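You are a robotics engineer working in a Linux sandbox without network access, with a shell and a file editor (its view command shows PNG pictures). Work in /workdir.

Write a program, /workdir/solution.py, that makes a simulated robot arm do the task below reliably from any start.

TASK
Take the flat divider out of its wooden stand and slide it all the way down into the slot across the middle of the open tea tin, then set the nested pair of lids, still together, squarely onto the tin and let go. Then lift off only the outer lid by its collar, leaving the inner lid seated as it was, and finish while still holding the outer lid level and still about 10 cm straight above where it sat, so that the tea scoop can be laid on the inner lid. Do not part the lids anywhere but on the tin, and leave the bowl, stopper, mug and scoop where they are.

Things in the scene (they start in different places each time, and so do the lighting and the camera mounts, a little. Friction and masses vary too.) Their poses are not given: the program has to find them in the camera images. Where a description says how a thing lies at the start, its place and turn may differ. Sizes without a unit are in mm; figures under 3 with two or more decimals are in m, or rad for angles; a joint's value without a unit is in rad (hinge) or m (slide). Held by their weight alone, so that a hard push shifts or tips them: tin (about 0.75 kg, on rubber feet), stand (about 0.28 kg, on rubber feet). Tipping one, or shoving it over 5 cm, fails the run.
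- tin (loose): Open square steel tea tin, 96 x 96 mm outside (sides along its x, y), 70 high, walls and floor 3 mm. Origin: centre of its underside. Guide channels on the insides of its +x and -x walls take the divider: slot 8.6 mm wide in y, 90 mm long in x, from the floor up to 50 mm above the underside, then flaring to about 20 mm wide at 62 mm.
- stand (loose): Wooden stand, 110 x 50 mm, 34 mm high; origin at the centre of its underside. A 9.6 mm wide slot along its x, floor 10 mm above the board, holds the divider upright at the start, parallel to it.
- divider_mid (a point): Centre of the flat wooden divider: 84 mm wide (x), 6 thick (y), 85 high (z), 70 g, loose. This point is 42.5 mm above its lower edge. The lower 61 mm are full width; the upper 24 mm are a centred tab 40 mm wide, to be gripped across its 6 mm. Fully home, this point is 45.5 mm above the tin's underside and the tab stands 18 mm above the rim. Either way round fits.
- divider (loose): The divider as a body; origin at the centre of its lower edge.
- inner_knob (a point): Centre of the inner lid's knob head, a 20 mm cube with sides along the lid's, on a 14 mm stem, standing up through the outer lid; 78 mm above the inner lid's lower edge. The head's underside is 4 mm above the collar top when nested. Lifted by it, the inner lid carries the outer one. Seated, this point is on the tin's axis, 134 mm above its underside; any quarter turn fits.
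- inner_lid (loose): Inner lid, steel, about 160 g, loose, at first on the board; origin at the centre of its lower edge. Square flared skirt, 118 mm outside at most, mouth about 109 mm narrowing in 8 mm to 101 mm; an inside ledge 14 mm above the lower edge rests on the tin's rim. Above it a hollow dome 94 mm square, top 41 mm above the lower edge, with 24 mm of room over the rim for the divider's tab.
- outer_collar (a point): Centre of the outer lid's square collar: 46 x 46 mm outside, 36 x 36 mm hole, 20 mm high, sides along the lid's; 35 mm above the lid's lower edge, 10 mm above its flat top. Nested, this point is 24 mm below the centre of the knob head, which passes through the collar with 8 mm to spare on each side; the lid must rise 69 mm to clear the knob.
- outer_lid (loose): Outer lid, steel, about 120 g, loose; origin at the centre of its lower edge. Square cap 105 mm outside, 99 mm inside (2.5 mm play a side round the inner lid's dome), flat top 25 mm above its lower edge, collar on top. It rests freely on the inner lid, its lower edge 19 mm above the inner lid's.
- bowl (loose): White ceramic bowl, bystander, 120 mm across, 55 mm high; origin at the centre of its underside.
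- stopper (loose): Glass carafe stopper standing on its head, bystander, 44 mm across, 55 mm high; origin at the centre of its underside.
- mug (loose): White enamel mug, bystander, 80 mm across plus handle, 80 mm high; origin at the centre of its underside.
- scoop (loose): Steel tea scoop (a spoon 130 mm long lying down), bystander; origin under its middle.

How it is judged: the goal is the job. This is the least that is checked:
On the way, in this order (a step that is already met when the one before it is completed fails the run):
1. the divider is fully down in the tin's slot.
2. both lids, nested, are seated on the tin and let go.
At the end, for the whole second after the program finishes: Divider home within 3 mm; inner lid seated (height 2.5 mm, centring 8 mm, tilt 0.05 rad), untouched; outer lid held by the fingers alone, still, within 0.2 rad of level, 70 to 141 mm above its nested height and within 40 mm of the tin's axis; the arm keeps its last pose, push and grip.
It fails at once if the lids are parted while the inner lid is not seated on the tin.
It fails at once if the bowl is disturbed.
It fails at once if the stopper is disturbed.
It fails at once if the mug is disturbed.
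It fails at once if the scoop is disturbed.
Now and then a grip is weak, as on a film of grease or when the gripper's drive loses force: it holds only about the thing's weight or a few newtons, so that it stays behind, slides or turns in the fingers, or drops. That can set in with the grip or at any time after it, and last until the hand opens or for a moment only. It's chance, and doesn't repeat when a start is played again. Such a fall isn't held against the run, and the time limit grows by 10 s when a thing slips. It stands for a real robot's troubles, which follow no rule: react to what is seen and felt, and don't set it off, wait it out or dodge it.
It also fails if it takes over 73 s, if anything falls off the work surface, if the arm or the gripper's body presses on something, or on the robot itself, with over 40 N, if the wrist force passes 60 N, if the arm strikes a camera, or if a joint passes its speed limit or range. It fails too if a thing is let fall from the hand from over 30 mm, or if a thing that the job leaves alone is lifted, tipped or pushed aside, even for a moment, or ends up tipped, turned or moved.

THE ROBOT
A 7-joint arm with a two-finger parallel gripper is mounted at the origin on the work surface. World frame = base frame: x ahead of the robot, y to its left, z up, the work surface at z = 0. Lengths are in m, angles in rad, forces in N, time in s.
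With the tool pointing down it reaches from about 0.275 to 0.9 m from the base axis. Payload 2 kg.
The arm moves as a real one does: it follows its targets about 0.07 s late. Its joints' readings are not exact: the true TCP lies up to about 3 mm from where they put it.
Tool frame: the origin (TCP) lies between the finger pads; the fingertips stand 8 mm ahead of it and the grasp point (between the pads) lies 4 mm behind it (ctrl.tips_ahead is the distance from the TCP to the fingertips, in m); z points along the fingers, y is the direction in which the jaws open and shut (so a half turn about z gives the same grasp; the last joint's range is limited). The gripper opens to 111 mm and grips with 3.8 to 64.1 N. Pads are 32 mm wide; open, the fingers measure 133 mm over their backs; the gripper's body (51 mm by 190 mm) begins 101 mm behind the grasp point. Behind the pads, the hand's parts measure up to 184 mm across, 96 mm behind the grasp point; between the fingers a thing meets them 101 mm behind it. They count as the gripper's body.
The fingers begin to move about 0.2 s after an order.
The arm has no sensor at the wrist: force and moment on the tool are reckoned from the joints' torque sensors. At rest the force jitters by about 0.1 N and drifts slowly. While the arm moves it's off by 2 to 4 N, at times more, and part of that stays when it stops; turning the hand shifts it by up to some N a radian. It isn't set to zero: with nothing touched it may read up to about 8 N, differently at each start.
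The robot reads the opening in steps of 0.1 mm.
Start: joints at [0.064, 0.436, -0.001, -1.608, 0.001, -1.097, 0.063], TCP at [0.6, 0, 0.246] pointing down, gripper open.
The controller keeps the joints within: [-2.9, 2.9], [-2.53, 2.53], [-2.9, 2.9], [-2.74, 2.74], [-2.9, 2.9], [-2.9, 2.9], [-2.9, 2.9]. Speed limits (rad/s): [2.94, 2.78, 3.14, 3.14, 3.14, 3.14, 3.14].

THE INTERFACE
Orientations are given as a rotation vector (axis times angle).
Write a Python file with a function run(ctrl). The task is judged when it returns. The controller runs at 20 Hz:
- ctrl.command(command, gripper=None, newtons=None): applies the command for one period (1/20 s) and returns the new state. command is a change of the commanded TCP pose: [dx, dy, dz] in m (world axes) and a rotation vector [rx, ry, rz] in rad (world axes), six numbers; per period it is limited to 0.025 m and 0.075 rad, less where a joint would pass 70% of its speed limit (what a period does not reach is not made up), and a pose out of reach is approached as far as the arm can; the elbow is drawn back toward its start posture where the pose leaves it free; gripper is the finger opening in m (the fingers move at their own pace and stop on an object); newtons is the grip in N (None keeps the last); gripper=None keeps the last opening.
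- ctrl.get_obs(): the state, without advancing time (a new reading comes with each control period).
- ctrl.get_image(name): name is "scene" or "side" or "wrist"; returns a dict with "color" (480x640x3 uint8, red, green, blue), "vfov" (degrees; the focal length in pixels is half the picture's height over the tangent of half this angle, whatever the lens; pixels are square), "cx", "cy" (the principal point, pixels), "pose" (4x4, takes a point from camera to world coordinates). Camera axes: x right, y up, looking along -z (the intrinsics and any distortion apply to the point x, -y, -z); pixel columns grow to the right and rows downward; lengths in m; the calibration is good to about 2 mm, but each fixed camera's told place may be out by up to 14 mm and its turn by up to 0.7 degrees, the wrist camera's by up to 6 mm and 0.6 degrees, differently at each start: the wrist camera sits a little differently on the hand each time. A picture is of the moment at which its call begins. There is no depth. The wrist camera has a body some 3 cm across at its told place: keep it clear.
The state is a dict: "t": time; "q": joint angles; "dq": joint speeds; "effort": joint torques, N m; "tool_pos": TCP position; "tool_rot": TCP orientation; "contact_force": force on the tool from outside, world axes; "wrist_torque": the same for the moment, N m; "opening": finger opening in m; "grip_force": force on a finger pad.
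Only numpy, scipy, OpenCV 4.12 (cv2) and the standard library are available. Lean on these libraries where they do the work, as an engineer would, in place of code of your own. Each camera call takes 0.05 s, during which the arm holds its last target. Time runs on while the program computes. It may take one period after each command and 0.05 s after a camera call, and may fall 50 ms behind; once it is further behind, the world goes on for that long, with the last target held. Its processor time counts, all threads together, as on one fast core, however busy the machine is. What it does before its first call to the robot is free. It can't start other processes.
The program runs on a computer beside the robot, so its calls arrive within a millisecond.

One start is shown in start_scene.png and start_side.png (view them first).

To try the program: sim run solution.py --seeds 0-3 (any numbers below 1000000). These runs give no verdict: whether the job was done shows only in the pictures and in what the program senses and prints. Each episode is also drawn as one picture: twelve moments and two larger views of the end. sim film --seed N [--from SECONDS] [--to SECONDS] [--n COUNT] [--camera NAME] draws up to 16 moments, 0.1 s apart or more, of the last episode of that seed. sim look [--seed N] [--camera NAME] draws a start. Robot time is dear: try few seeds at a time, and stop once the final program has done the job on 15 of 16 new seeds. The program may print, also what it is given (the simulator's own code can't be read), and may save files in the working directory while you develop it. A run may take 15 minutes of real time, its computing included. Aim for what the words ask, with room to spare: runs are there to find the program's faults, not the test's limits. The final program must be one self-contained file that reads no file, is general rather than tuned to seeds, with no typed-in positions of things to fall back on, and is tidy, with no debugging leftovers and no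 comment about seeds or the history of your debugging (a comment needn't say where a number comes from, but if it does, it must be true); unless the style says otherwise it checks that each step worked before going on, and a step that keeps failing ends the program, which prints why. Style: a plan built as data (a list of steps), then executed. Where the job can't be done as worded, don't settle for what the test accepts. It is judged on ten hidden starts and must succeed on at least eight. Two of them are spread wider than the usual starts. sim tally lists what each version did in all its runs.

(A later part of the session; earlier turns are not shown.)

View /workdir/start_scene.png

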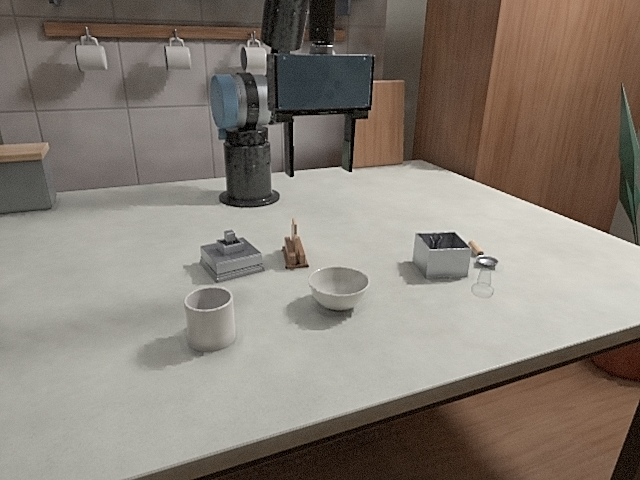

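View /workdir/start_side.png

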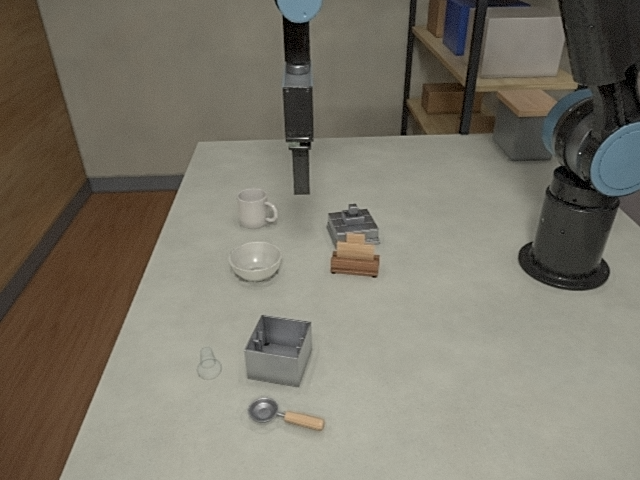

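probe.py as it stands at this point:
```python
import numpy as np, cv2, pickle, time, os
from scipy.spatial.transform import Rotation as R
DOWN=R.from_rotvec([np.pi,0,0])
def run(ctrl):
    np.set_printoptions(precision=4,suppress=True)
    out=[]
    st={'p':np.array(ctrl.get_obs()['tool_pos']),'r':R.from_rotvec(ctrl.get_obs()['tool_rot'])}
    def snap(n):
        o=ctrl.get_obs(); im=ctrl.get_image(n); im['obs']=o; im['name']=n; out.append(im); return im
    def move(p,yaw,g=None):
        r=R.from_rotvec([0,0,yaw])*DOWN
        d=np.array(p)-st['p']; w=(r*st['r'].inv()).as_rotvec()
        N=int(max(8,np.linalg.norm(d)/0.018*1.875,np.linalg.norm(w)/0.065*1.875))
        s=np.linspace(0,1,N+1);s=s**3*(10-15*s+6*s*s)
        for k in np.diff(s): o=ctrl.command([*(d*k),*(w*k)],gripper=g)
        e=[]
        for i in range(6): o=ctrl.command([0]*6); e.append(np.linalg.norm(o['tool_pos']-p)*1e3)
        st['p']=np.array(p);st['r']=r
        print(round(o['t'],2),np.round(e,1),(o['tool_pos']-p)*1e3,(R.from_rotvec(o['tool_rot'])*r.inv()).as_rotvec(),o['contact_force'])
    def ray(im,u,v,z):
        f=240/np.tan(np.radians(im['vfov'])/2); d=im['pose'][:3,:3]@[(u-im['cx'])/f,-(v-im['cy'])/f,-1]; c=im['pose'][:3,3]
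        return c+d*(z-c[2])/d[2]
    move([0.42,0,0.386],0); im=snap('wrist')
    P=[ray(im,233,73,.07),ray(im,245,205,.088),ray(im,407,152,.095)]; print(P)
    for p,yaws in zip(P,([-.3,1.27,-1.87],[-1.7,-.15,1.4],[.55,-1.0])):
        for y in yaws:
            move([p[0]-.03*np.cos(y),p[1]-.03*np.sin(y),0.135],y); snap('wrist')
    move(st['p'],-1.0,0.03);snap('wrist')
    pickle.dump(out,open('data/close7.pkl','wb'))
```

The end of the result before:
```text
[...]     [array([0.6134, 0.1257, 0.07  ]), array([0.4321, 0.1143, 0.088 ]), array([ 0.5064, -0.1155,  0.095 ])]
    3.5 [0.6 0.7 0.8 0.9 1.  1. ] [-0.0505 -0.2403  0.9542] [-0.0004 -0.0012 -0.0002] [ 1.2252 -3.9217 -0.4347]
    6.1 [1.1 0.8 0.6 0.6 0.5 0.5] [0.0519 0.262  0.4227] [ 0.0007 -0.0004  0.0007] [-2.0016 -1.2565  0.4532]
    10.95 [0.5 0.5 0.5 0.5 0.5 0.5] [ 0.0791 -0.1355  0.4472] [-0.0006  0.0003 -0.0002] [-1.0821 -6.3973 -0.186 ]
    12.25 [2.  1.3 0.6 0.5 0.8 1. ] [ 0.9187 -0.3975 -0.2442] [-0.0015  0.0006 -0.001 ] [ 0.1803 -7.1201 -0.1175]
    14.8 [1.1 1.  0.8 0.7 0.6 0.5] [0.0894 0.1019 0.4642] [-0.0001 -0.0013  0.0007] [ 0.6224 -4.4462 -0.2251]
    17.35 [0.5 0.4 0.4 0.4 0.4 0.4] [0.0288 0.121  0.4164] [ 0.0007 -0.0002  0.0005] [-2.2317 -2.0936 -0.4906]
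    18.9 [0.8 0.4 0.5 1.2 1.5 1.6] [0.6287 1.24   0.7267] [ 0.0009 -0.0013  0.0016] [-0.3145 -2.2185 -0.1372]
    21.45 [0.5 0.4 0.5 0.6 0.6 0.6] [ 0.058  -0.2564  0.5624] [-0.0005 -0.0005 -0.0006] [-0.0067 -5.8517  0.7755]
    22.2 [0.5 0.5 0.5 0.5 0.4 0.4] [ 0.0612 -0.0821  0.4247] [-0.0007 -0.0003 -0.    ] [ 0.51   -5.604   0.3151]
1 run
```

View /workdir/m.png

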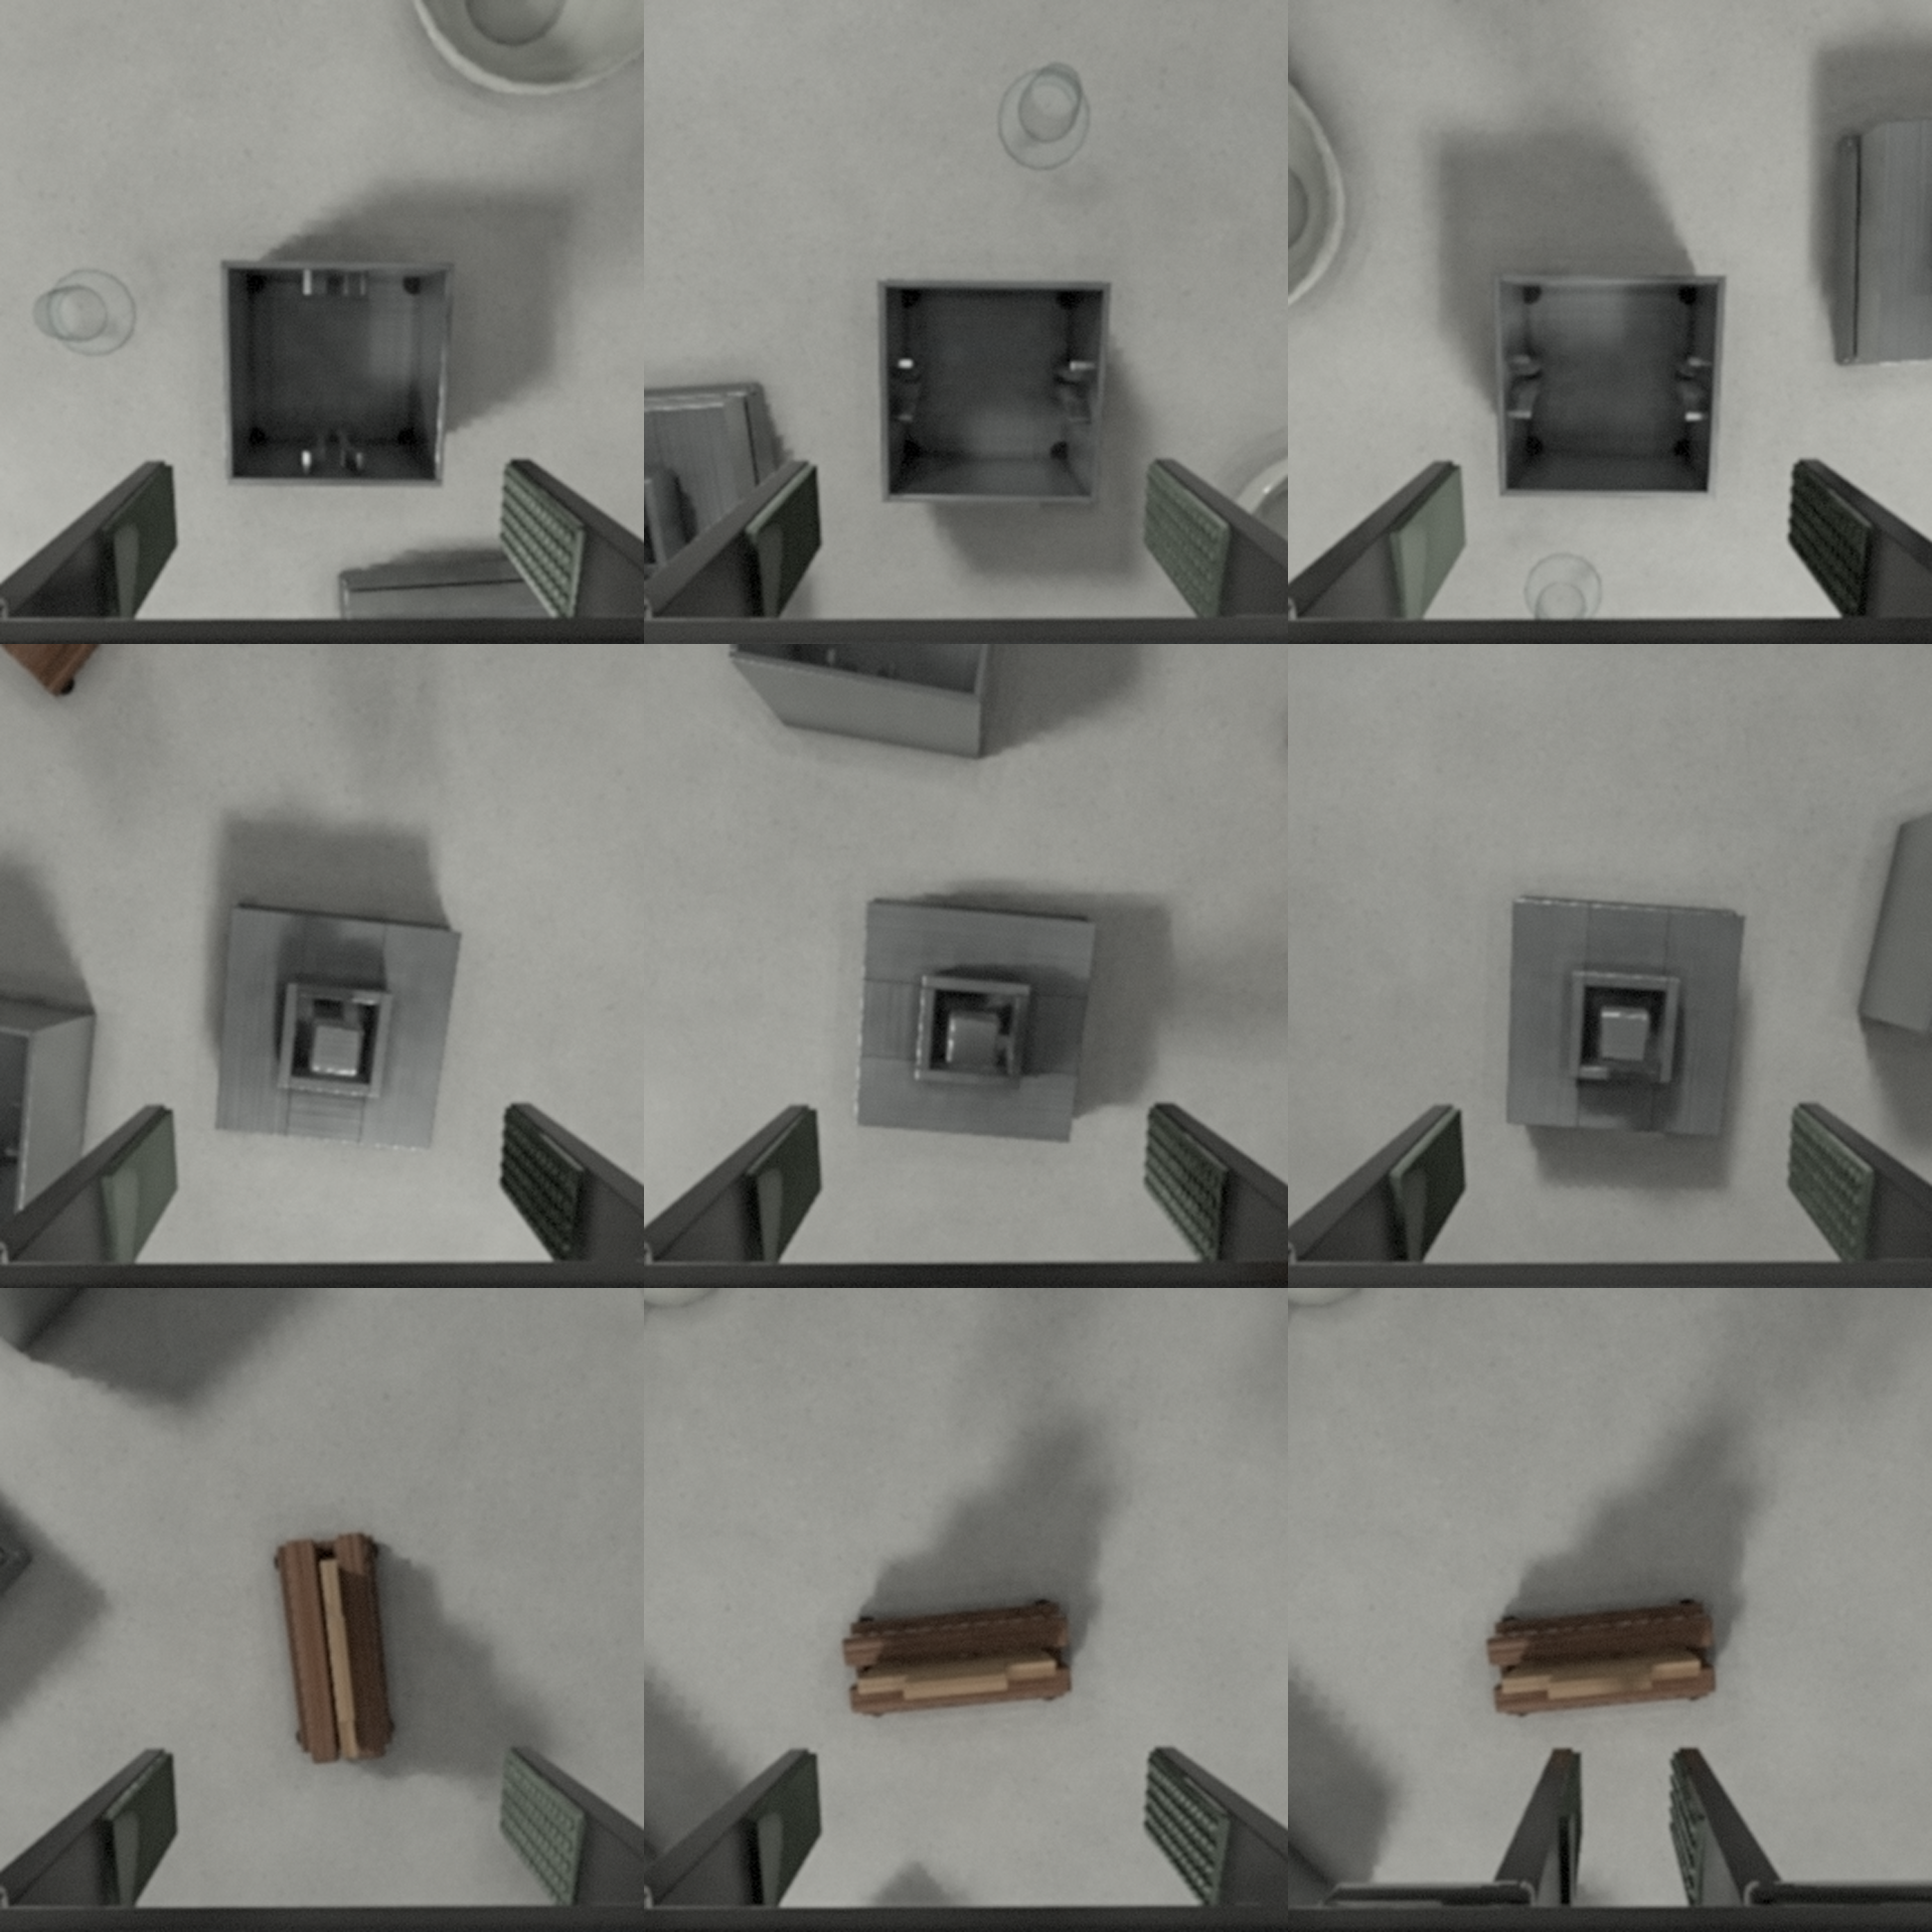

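```bash
cd /workdir; cat > vis.py <<'E'
import cv2
import numpy as np
from scipy.optimize import least_squares
from scipy.spatial.transform import Rotation

cv2.setNumThreads(1)
MM = 1e-3


# ---------------------------------------------------------------- geometry

def pose(xyz=(0, 0, 0), rotvec=(0, 0, 0)):
    T = np.eye(4)
    T[:3, :3] = Rotation.from_rotvec(rotvec).as_matrix()
    T[:3, 3] = xyz
    return T


def upright(x, y, z, yaw):
    return pose((x, y, z), (0, 0, yaw))


def yaw_of(T):
    return np.arctan2(T[1, 0], T[0, 0])


def tilt_of(T):
    return np.arccos(np.clip(T[2, 2], -1, 1))


def apply(T, points):
    return points @ T[:3, :3].T + T[:3, 3]


def nudged(T, step):
    """T shifted along the world's axes and turned about its own origin."""
    out = pose(T[:3, 3] + step[:3], step[3:])
    out[:3, :3] = out[:3, :3] @ T[:3, :3]
    return out


def wrapped(angle, period):
    return (angle + period / 2) % period - period / 2


# ------------------------------------------------- shapes (given in mm)

def loop(*corners):
    return list(zip(corners, corners[1:] + corners[:1]))


def outline(sx, sy, z):
    x, y = sx / 2, sy / 2
    return loop((x, y, z), (-x, y, z), (-x, -y, z), (x, -y, z))


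def posts(sx, sy, z0, z1):
    return [(a[0], b[0]) for a, b in zip(outline(sx, sy, z0), outline(sx, sy, z1))]


def block(sx, sy, z0, z1, x=0, y=0):
    return [((x - sx / 2, y - sy / 2, z0), (x + sx / 2, y + sy / 2, z1))]


def tube(outer, inner, z0, z1):
    wall, mid = (outer - inner) / 2, (outer + inner) / 4
    return [box for s in (-mid, mid) for box in
            block(wall, outer, z0, z1, x=s) + block(outer, wall, z0, z1, y=s)]


def raised(items, dz):
    return list(np.array(items, float) + (0, 0, dz))


class Shape:
    """Points along the edges that a thing shows, and the boxes that can hide them."""

    def __init__(self, edges, boxes=(), spacing=4, wooden=False):
        points, tangents = [], []
        for a, b in np.array(edges, float):
            length = np.linalg.norm(b - a)
            n = max(1, round(length / spacing))
            points += [a + (b - a) * (i + 1) / (n + 1) for i in range(n)]
            tangents += [(b - a) / length] * n
        self.points = np.array(points) * MM
        self.tangents = np.array(tangents)
        self.boxes = np.array(boxes, float).reshape(-1, 2, 3) * MM
        self.wooden = wooden


def hidden(points, eye, boxes):
    """Which points have one of the boxes between them and the eye."""
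    if not len(boxes):
        return np.zeros(len(points), bool)
    ray = (eye - points)[:, None, None] + 1e-12
    t = (boxes[None] + np.array([[0.2], [-0.2]]) * MM - points[:, None, None]) / ray
    enter, leave = t.min(2).max(2), t.max(2).min(2)
    return ((enter < leave) & (leave > 0) & (enter < 1)).any(1)


TIN_BOXES = tube(96, 90, 0, 70)
STAND_BOXES = block(110, 50, 0, 10) + block(110, 14, 10, 34, y=12) + block(110, 14, 10, 34, y=-12)
DIVIDER_BOXES = block(84, 6, 0, 61) + block(40, 6, 61, 85)
DIVIDER_PROFILE = [(42, 0), (42, 61), (20, 61), (20, 85), (-20, 85), (-20, 61), (-42, 61), (-42, 0)]
DIVIDER_EDGES = [e for y in (-3, 3) for e in loop(*[(x, y, z) for x, z in DIVIDER_PROFILE])]
DIVIDER_EDGES += [((x, -3, z), (x, 3, z)) for x, z in DIVIDER_PROFILE]
OUTER_EDGES = outline(105, 105, 25) + outline(46, 46, 45) + outline(36, 36, 45)
OUTER_BOXES = block(105, 105, 0, 25) + tube(46, 36, 25, 45)
INNER_BOXES = block(107, 107, 2, 17) + block(94, 94, 17, 41) + block(20, 20, 68, 88)

TIN = Shape(outline(96, 96, 70) + outline(90, 90, 70) + outline(96, 96, 0) + posts(96, 96, 0, 70), TIN_BOXES)
LIDS = Shape(raised(OUTER_EDGES, 19) + outline(20, 20, 88), raised(OUTER_BOXES, 19) + INNER_BOXES)
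DIVIDER = Shape(DIVIDER_EDGES, DIVIDER_BOXES + raised(STAND_BOXES, -10), spacing=2.5, wooden=True)


# ---------------------------------------------------------------- pictures

class View:
    """A wrist picture: its gradients, and where the camera and the hand were."""

    def __init__(self, image, state):
        self.focal = image["color"].shape[0] / 2 / np.tan(np.radians(image["vfov"]) / 2)
        self.centre = np.array([image["cx"], image["cy"]])
        self.told = image["pose"] @ np.diag([1.0, -1, -1, 1])
        self.tool = pose(state["tool_pos"], state["tool_rot"])
        self.color = image["color"]
        log = np.log(cv2.GaussianBlur(image["color"].astype(np.float32), (0, 0), 0.7) + 20)
        self.light = log @ np.float32([0.3, 0.5, 0.2])
        self.warmth = log[..., 0] - log[..., 2]
        self.gradient = cv2.merge([cv2.Sobel(c, -1, dx, 1 - dx, scale=1 / 8)
                                   for c in (self.light, self.warmth) for dx in (1, 0)])
        y = state["opening"] / MM / 2 + 5.5
        self.hand = np.array(block(38, 17, -105, 11, y=y) + block(38, 17, -105, 11, y=-y)
                             + block(58, 200, -170, -95)) * MM
        self.k1 = 0

    def camera(self, mount):
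        return self.told @ mount

    def project(self, points, mount):
        p = apply(np.linalg.inv(self.camera(mount)), points)
        n = p[..., :2] / p[..., 2:]
        return self.centre + self.focal * n * (1 + self.k1 * (n * n).sum(-1, keepdims=True))

    def lookup(self, picture, pixels):
        flat = pixels.reshape(-1, pixels.shape[-2], 2).astype(np.float32)
        out = cv2.remap(picture, flat, None, cv2.INTER_LINEAR)
        return out.reshape(pixels.shape[:-1] + picture.shape[2:])

    def edges(self, shape, T, mount):
        """The shape's points that can be seen, their pixels and their edges' normals."""
        eye = self.camera(mount)[:3, 3]
        world = apply(T, shape.points)
        pixels = self.project(world, mount)
        along = self.project(apply(T, shape.points + shape.tangents * MM), mount) - pixels
        length = np.linalg.norm(along, axis=1) + 1e-9
        to_tool = np.linalg.inv(self.tool)
        seen = (~hidden(shape.points, apply(np.linalg.inv(T), eye), shape.boxes)
                & ~hidden(apply(to_tool, world), apply(to_tool, eye), self.hand)
                & (length > 0.35 * np.quantile(length, 0.9))
                & (pixels > 4).all(1) & (pixels < np.array(self.light.shape[::-1]) - 5).all(1))
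        normals = along[:, ::-1] * (1, -1) / length[:, None]
        return shape.points[seen], pixels[seen], normals[seen]

    def contrast(self, pixels, normals, wooden):
        """How sharply the picture changes across the given edge directions."""
        g = self.lookup(self.gradient, pixels)
        nx, ny = normals[..., 0].astype(np.float32), normals[..., 1].astype(np.float32)
        light = g[..., 0] * nx + g[..., 1] * ny
        return np.hypot(light, 1.5 * (g[..., 2] * nx + g[..., 3] * ny)) if wooden else np.abs(light)

    def match(self, shape, T, mount, reach):
        """For each seen point, the picture's edge within `reach` pixels across it."""
        points, pixels, normals = self.edges(shape, T, mount)
        if not len(points):
            return points, pixels, normals, np.zeros(0)
        offsets = np.arange(-reach, reach + 0.01, 0.25)
        c = self.contrast(pixels[:, None] + offsets[:, None] * normals[:, None], normals[:, None], shape.wooden)
        c = cv2.GaussianBlur(c, (7, 1), 1.5)
        peaks = np.zeros_like(c)
        peaks[:, 1:-1] = c[:, 1:-1] * ((c[:, 1:-1] >= c[:, 2:]) & (c[:, 1:-1] > c[:, :-2]))
        best = (np.sqrt(peaks) * np.exp(-(offsets / reach) ** 2)).argmax(1)
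        strength = peaks[np.arange(len(c)), best]
        return points, pixels + offsets[best, None] * normals, normals, strength ** 2 / (strength ** 2 + 0.02 ** 2)
E
cat > t1.py <<'E'
from vis import *
import pickle,time
np.set_printoptions(precision=4,suppress=True,linewidth=150)
d=pickle.load(open('data/close7.pkl','rb'))
V=[View(x,x['obs']) for x in d]
def search(view,shape,T,mount,r,dr,a,da):
    pts,pix,nor=view.edges(shape,T,mount)
    g=np.arange(-r,r+1e-9,dr); sh=np.array([(x,y,0) for x in g for y in g]); best=(-1,None)
    for y in np.arange(-a,a+1e-9,da):
        T1=nudged(T,[0,0,0,0,0,y]); pts,pix,nor=view.edges(shape,T1,mount)
        c=view.contrast(view.project(apply(T1,pts)[None]+sh[:,None],mount),nor,shape.wooden)
        s=(c/(c+.04)).mean(1); i=s.argmax()
        if s[i]>best[0]: best=(s[i],nudged(T1,[*sh[i],0,0,0]))
    return best
I=np.eye(4)
objs=[(TIN,upright(.6134,.1257,0,-.3),[0,1,2,3]),(LIDS,upright(.432,.114,0,-.2),[0,4,5,6]),(DIVIDER,upright(.506,-.1155,.01,.6),[0,7,8])]
M=[];tiles=[]
for k,(sh,T,vs) in enumerate(objs):
    for v in vs:
        s,T1=search(V[v],sh,T,I,.014,.001,.15,.02)
        for reach in (3,2,2):
            m=V[v].match(sh,T1,I,reach)
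            f=lambda x:((V[v].project(apply(nudged(T1,[*x[:3],0,0,x[3]]),m[0]),I)-m[1])*m[2]).sum(1)*m[3]
            r=least_squares(f,np.zeros(4),loss='cauchy',f_scale=.4,x_scale=[1e-3]*3+[1e-2]); T1=nudged(T1,[*r.x[:3],0,0,r.x[3]])
        print(k,v,round(s,3),T1[:3,3]*1e3,yaw_of(T1),np.median(np.abs(r.fun)),m[3].mean())
        M.append((k,v,m))
        c=V[v].project(T1[:3,3]+[0,0,.05],I).astype(int); x0,y0=max(c[0]-90,0),max(c[1]-90,0)
        im=cv2.resize(V[v].color[y0:y0+180,x0:x0+180,::-1],None,fx=2.7,fy=2.7,interpolation=cv2.INTER_CUBIC)
        for p in V[v].edges(sh,T1,I)[1]: cv2.circle(im,tuple(np.round((p-(x0,y0)+.5)*2.7-.5).astype(int).tolist()),1,(0,255,0),-1)
        tiles.append(im)
tiles.append(tiles[0]*0)
cv2.imwrite('m.png',np.vstack([np.hstack(tiles[i:i+4]) for i in (0,4,8)]))
f0=V[0].focal
for free in ((0,0),(1,0),(0,1),(1,1)):
    def F(x,parts=False):
        mount=pose(x[:3],x[3:6]); out=[]
        for k,v,m in M:
            V[v].focal=f0*(1+x[6]*free[0]); V[v].k1=x[7]*free[1]
            o=x[8+4*k:12+4*k]; T=nudged(objs[k][1],[*o[:3],0,0,o[3]])
            out.append(((V[v].project(apply(T,m[0]),mount)-m[1])*m[2]).sum(1)*m[3])
        if parts: return [round(float(np.sqrt(np.mean(o**2))),2) for o in out]
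        return np.concatenate(out+[x[:3]/.004,x[3:6]/.007,x[6:8]/.1,x[10::4]/.002])
    r=least_squares(F,np.zeros(20),loss='soft_l1',f_scale=.5,x_scale='jac')
    print(free,r.cost,r.x[:8]*1e3,r.x[8:]*1e3,F(r.x,True))
E
python3 t1.py
```

View /workdir/m.png

```text
0 0 0.623 [612.4281 124.9838   1.3474] -0.301301907279866 0.0824357543936492 0.5496249
0 1 0.651 [618.6351 124.5452  -0.4241] -0.31116016546078545 0.23170318829898506 0.75824976
0 2 0.658 [617.4621 122.3011   0.0457] -0.309630520441099 0.22583369093868294 0.8587884
0 3 0.635 [620.3021 123.9434  -1.0174] -0.31033944095311533 0.22590171341872917 0.75919825
1 0 0.653 [429.1781 116.2247  10.4065] -0.22825104663278126 0.19830441595693413 0.8021733
1 4 0.626 [433.956  117.2649   0.7138] -0.23442370305278273 0.4896316296373434 0.8927343
1 5 0.619 [432.0965 117.3462   0.1094] -0.23153072060265995 0.39422797254581565 0.84812856
1 6 0.574 [432.4223 117.473    4.5806] -0.22806151661394955 0.31049873912880277 0.79153633
2 0 0.69 [ 520.6058 -119.6535  -16.2516] 0.6709796047148283 0.17616702301779122 0.6915549
2 7 0.804 [ 513.0627 -111.0435   46.239 ] 0.6649408509809832 0.02488591575538135 0.8695271
2 8 0.725 [ 516.1076 -111.5258   15.1512] 0.667471365996904 0.23392148596944934 0.96663195
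(0, 0) 296.01793127901243 [ 3.3306  0.9731  1.1803  7.1183 -9.5398 18.3287 -0.      0.    ] [  5.3739  -2.837   -1.1236 -29.4183   0.9719   2.9027  -0.0257 -51.2922   9.3548   3.0915   4.7443  47.8231] [0.42, 0.43, 0.55, 0.7, 0.88, 0.59, 0.83, 0.91, 1.58, 1.2, 0.51]
(1, 0) 266.83469859618515 [  4.138    3.1836  -7.435   14.9954 -12.119   15.1348  33.7671   0.    ] [  5.346   -2.8147  -1.4625 -26.9575   1.0527   2.9039  -0.9676 -48.0093   9.2609   3.1941   4.7261  48.7805] [0.59, 0.45, 0.53, 0.66, 0.69, 0.61, 0.8, 0.91, 0.87, 1.15, 0.48]
(0, 1) 295.7742118918594 [ 3.2952  0.8339  1.2306  6.6003 -9.4334 18.6393 -0.     -3.1343] [  5.3818  -2.8383  -1.0913 -29.6366   0.9636   2.9021  -0.0189 -51.6424   9.3481   3.0907   4.6254  47.5194] [0.42, 0.44, 0.55, 0.69, 0.87, 0.59, 0.83, 0.91, 1.59, 1.2, 0.5]
(1, 1) 242.96217354463872 [  4.3177   3.0058 -12.9019  13.9183 -12.9246  18.2625  56.4932 -44.2487] [  5.4245  -2.8204  -0.9933 -29.8477   1.0017   2.8767  -1.195  -51.687    9.1898   3.436    2.755   44.0898] [0.62, 0.48, 0.5, 0.61, 0.5, 0.6, 0.76, 0.92, 0.62, 1.07, 0.46]
```

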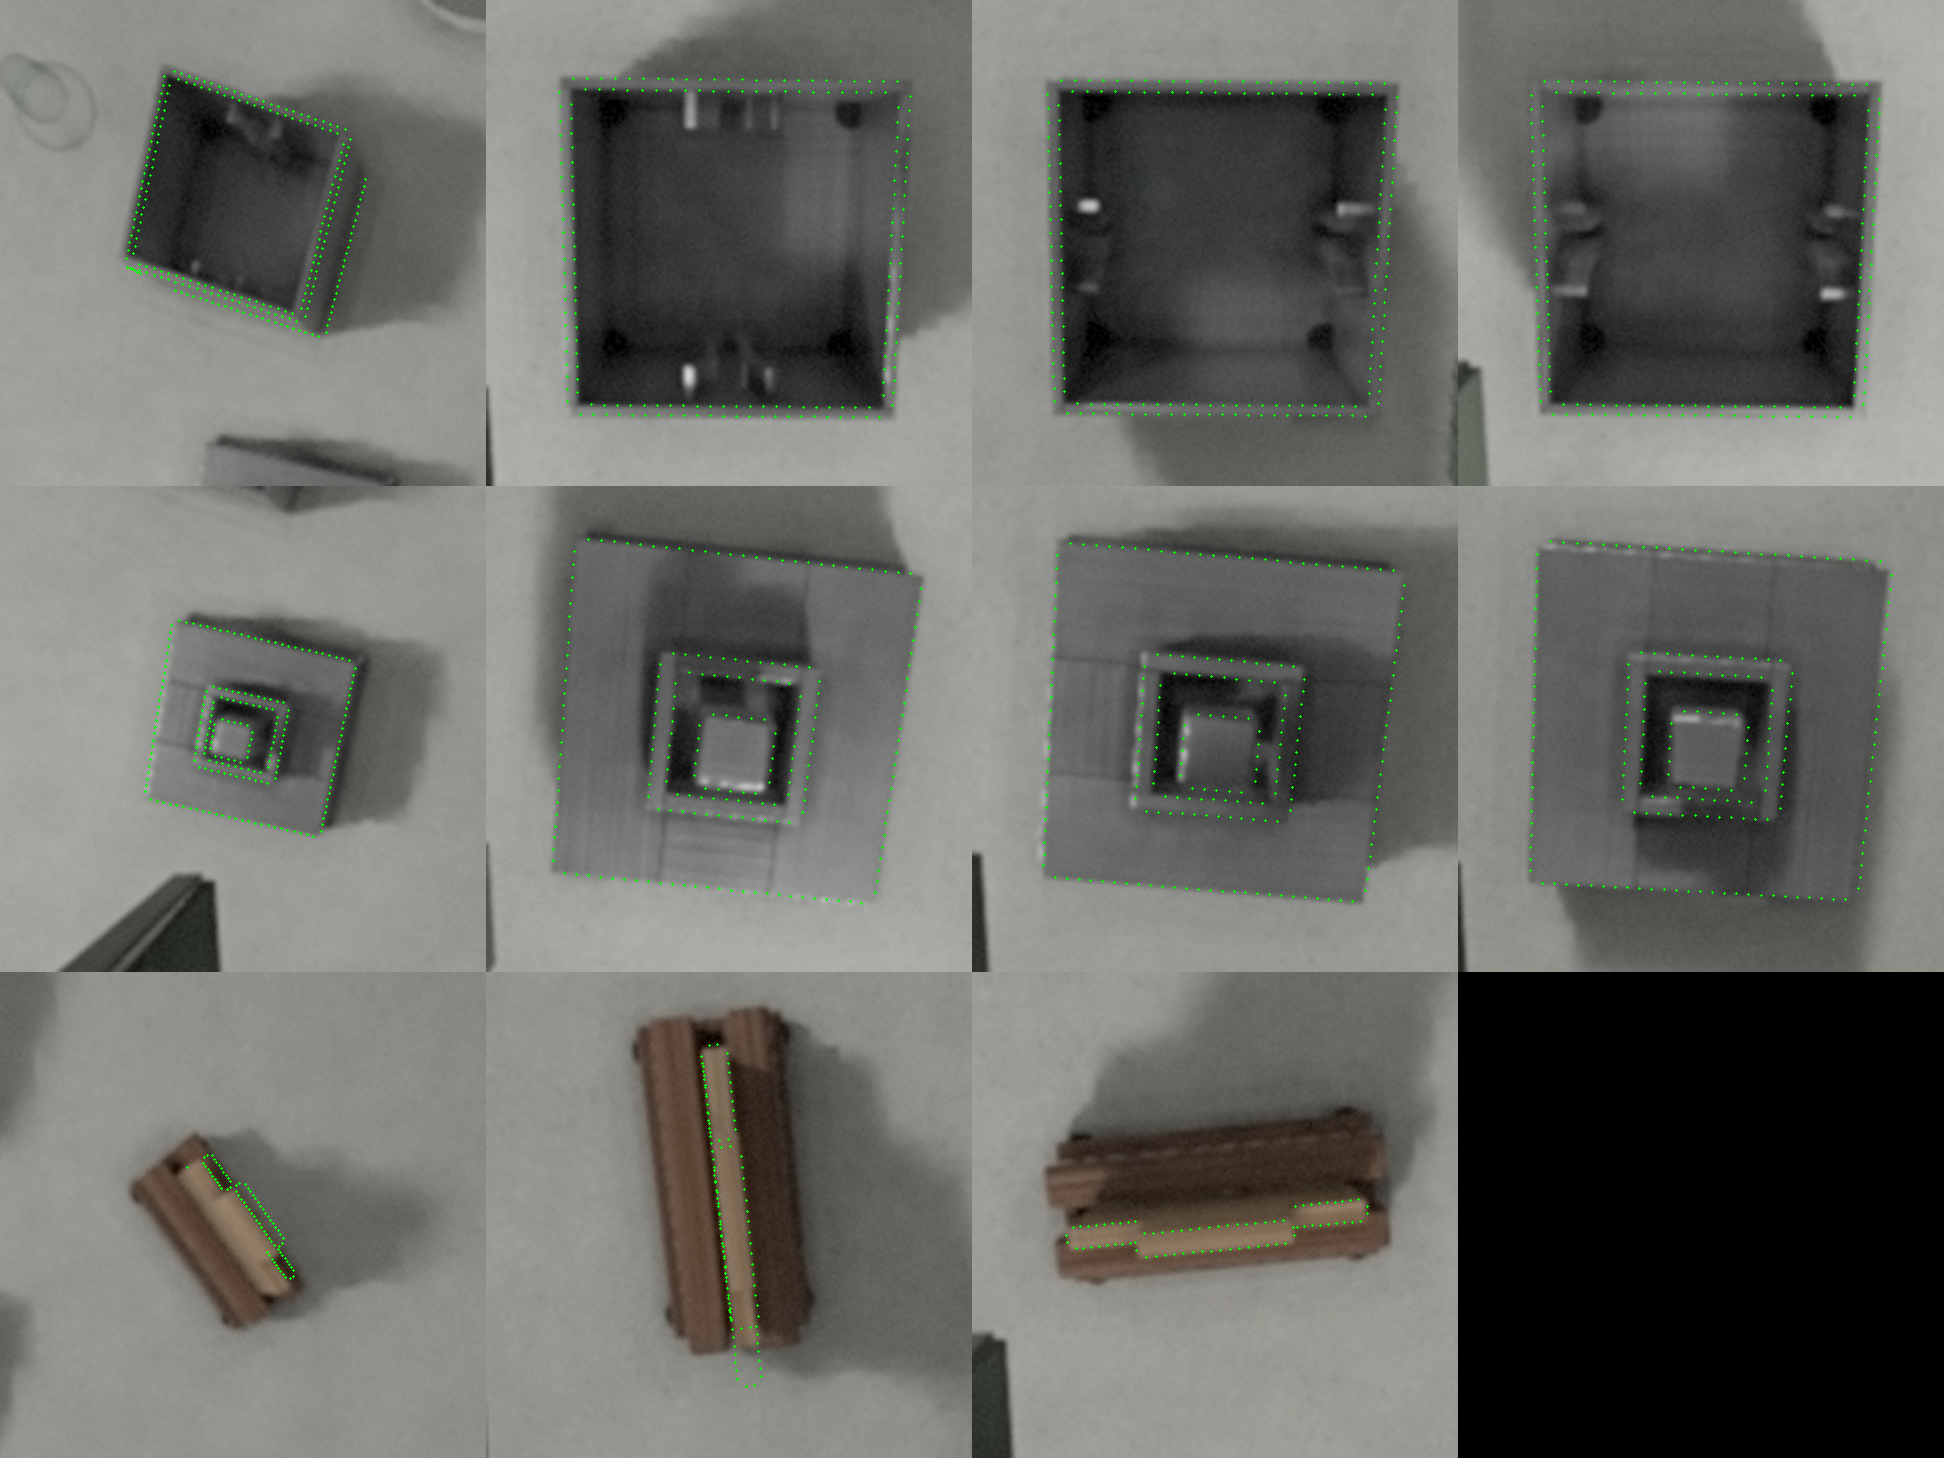

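```bash
cd /workdir; cat > t2.py <<'E'
import pickle,cv2,numpy as np
np.set_printoptions(precision=3,suppress=True,linewidth=150)
d=pickle.load(open('data/close7.pkl','rb'))
p=pickle.load(open('data/probe.pkl','rb'))
for ims in ([x['color'] for x in d[:9]],[p['wrist']['color'],p['wrist2']['color']],[d[9]['color']]):
    g=np.mean([i.astype(float).mean(2) for i in ims],0)
    for lo,hi in ((335,360),(358,385)):
        r=[]
        for c in range(10,640,31):
            col=g[:,c-8:c+8].mean(1); dd=np.abs(np.gradient(col)); k=lo+dd[lo:hi].argmax()
            r.append(k+.5*(dd[k-1]-dd[k+1])/(dd[k-1]-2*dd[k]+dd[k+1]))
        print(np.round(r,1))
g=np.mean([x['color'] for x in d[:9]],0)
a=cv2.resize((255*(g[240:380,100:560,::-1]/255)**.6).astype('u1'),None,fx=4,fy=4,interpolation=cv2.INTER_CUBIC)
b=cv2.resize((255*(d[9]['color'][240:380,100:560,::-1]/255)**.6).astype('u1'),None,fx=4,fy=4,interpolation=cv2.INTER_CUBIC)
cv2.imwrite('m.png',np.vstack([a,b]))
E
python3 t2.py
```

View /workdir/m.png

```text
[347.  335.8 335.8 335.1 344.7 344.6 344.6 346.  345.9 345.8 345.7 345.5 345.2 345.1 345.  345.2 355.3 345.1 341.6 336.5 336.2]
[364.2 364.2 363.9 363.1 363.2 363.5 363.1 363.2 363.2 363.  362.4 362.2 362.4 362.1 362.2 362.1 362.1 361.8 361.5 361.3 361.1]
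[355.9 358.5 346.6 343.9 344.  357.6 357.8 358.9 358.7 358.4 358.  357.9 357.8 357.4 357.  357.3 357.1 357.1 341.1 339.9 339.8]
[360.7 358.5 378.3 378.2 378.  360.1 377.4 358.9 358.7 358.4 358.  357.9 357.8 357.4 355.6 375.6 368.  367.6 367.6 367.4 374.2]
[347.  339.3 347.  346.7 346.9 347.  334.8 334.9 344.  346.  345.6 345.5 345.4 343.8 332.8 331.5 333.1 344.7 344.4 344.1 344. ]
[364.3 364.1 363.7 363.2 363.3 363.6 363.2 363.4 363.3 362.9 362.4 362.2 362.4 362.2 362.3 362.2 362.1 361.9 361.5 361.4 361.1]
```

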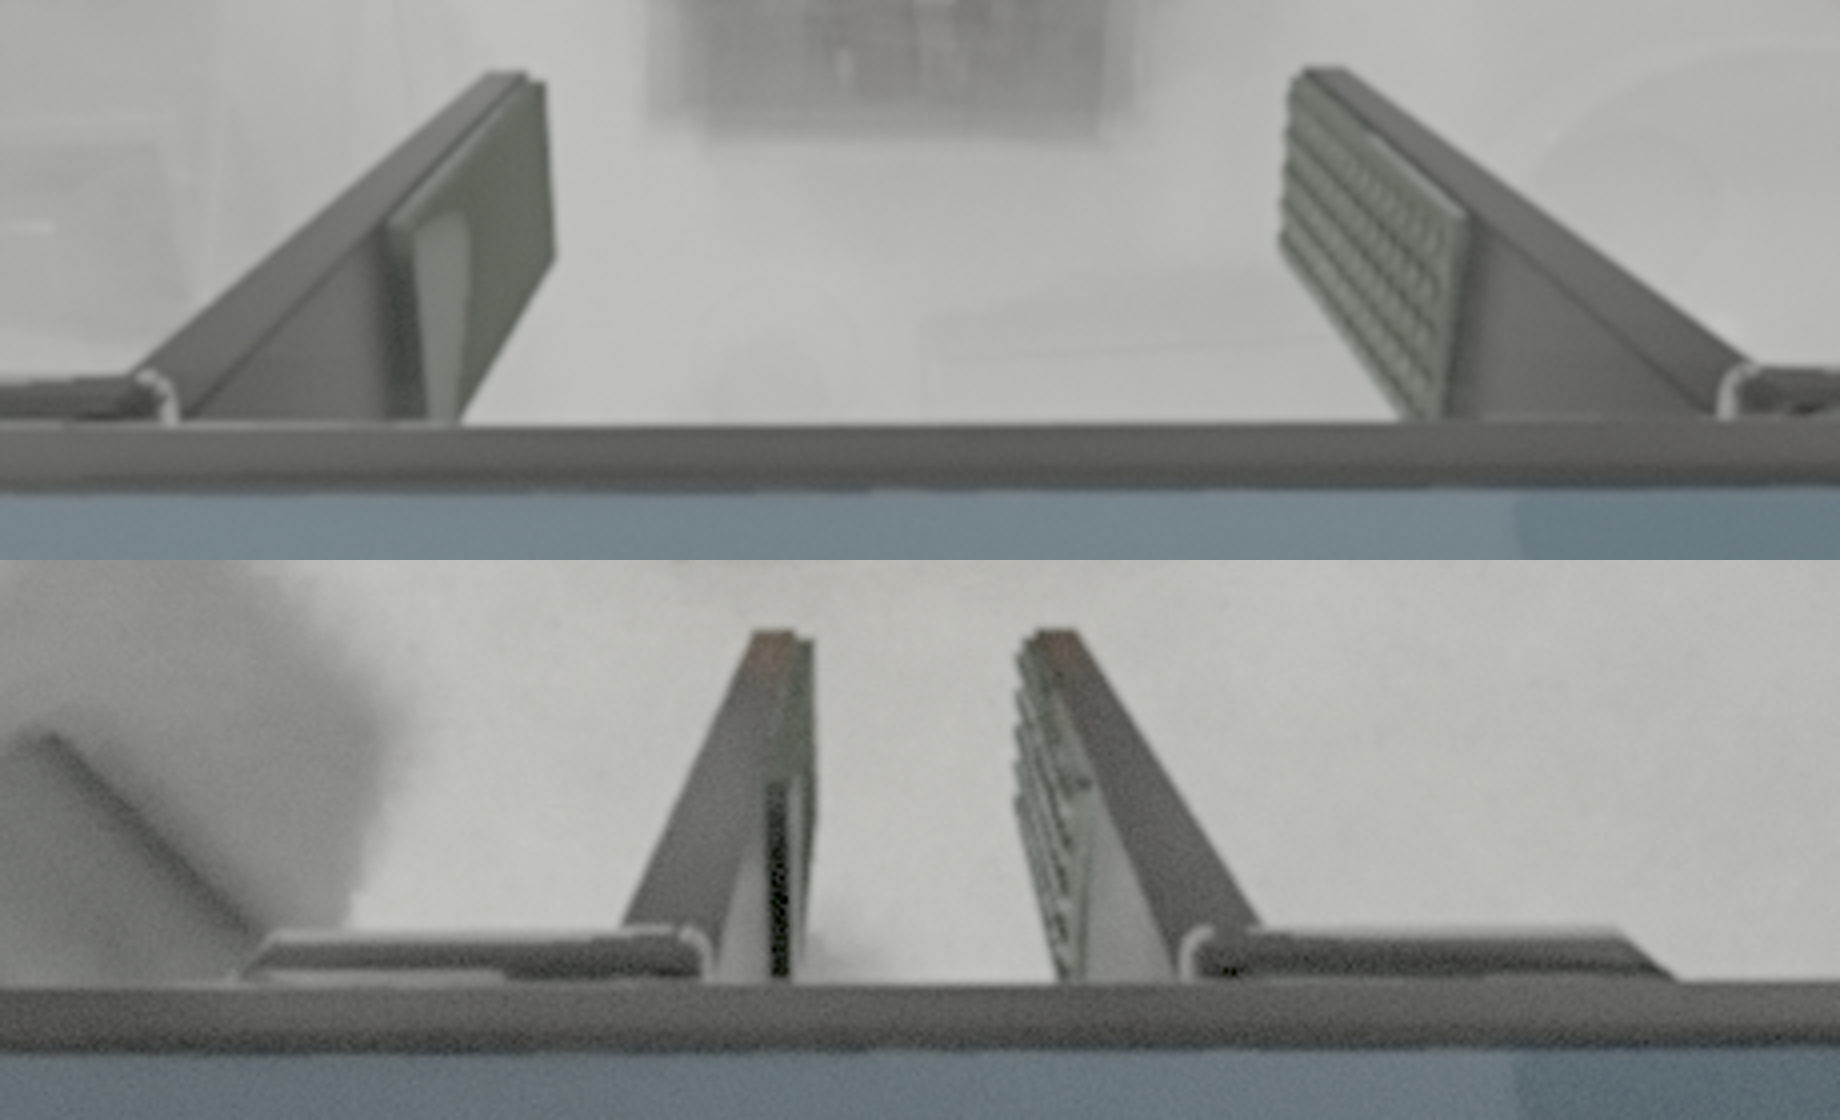

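```bash
cd /workdir; python3 -c "
import pickle,cv2,numpy as np
d=pickle.load(open('data/survey7.pkl','rb'))
p=pickle.load(open('data/probe.pkl','rb'))
z=lambda im,x,y:cv2.resize(im['color'][y:y+130,x:x+200,::-1],None,fx=4.8,fy=4.8,interpolation=cv2.INTER_CUBIC)
cv2.imwrite('m.png',np.vstack([np.hstack([z(d[2],225,180),z(d[3],240,195)]),np.hstack([z(p['scene'],170,180),z(p['side'],240,180)])]))
"
```

View /workdir/m.png

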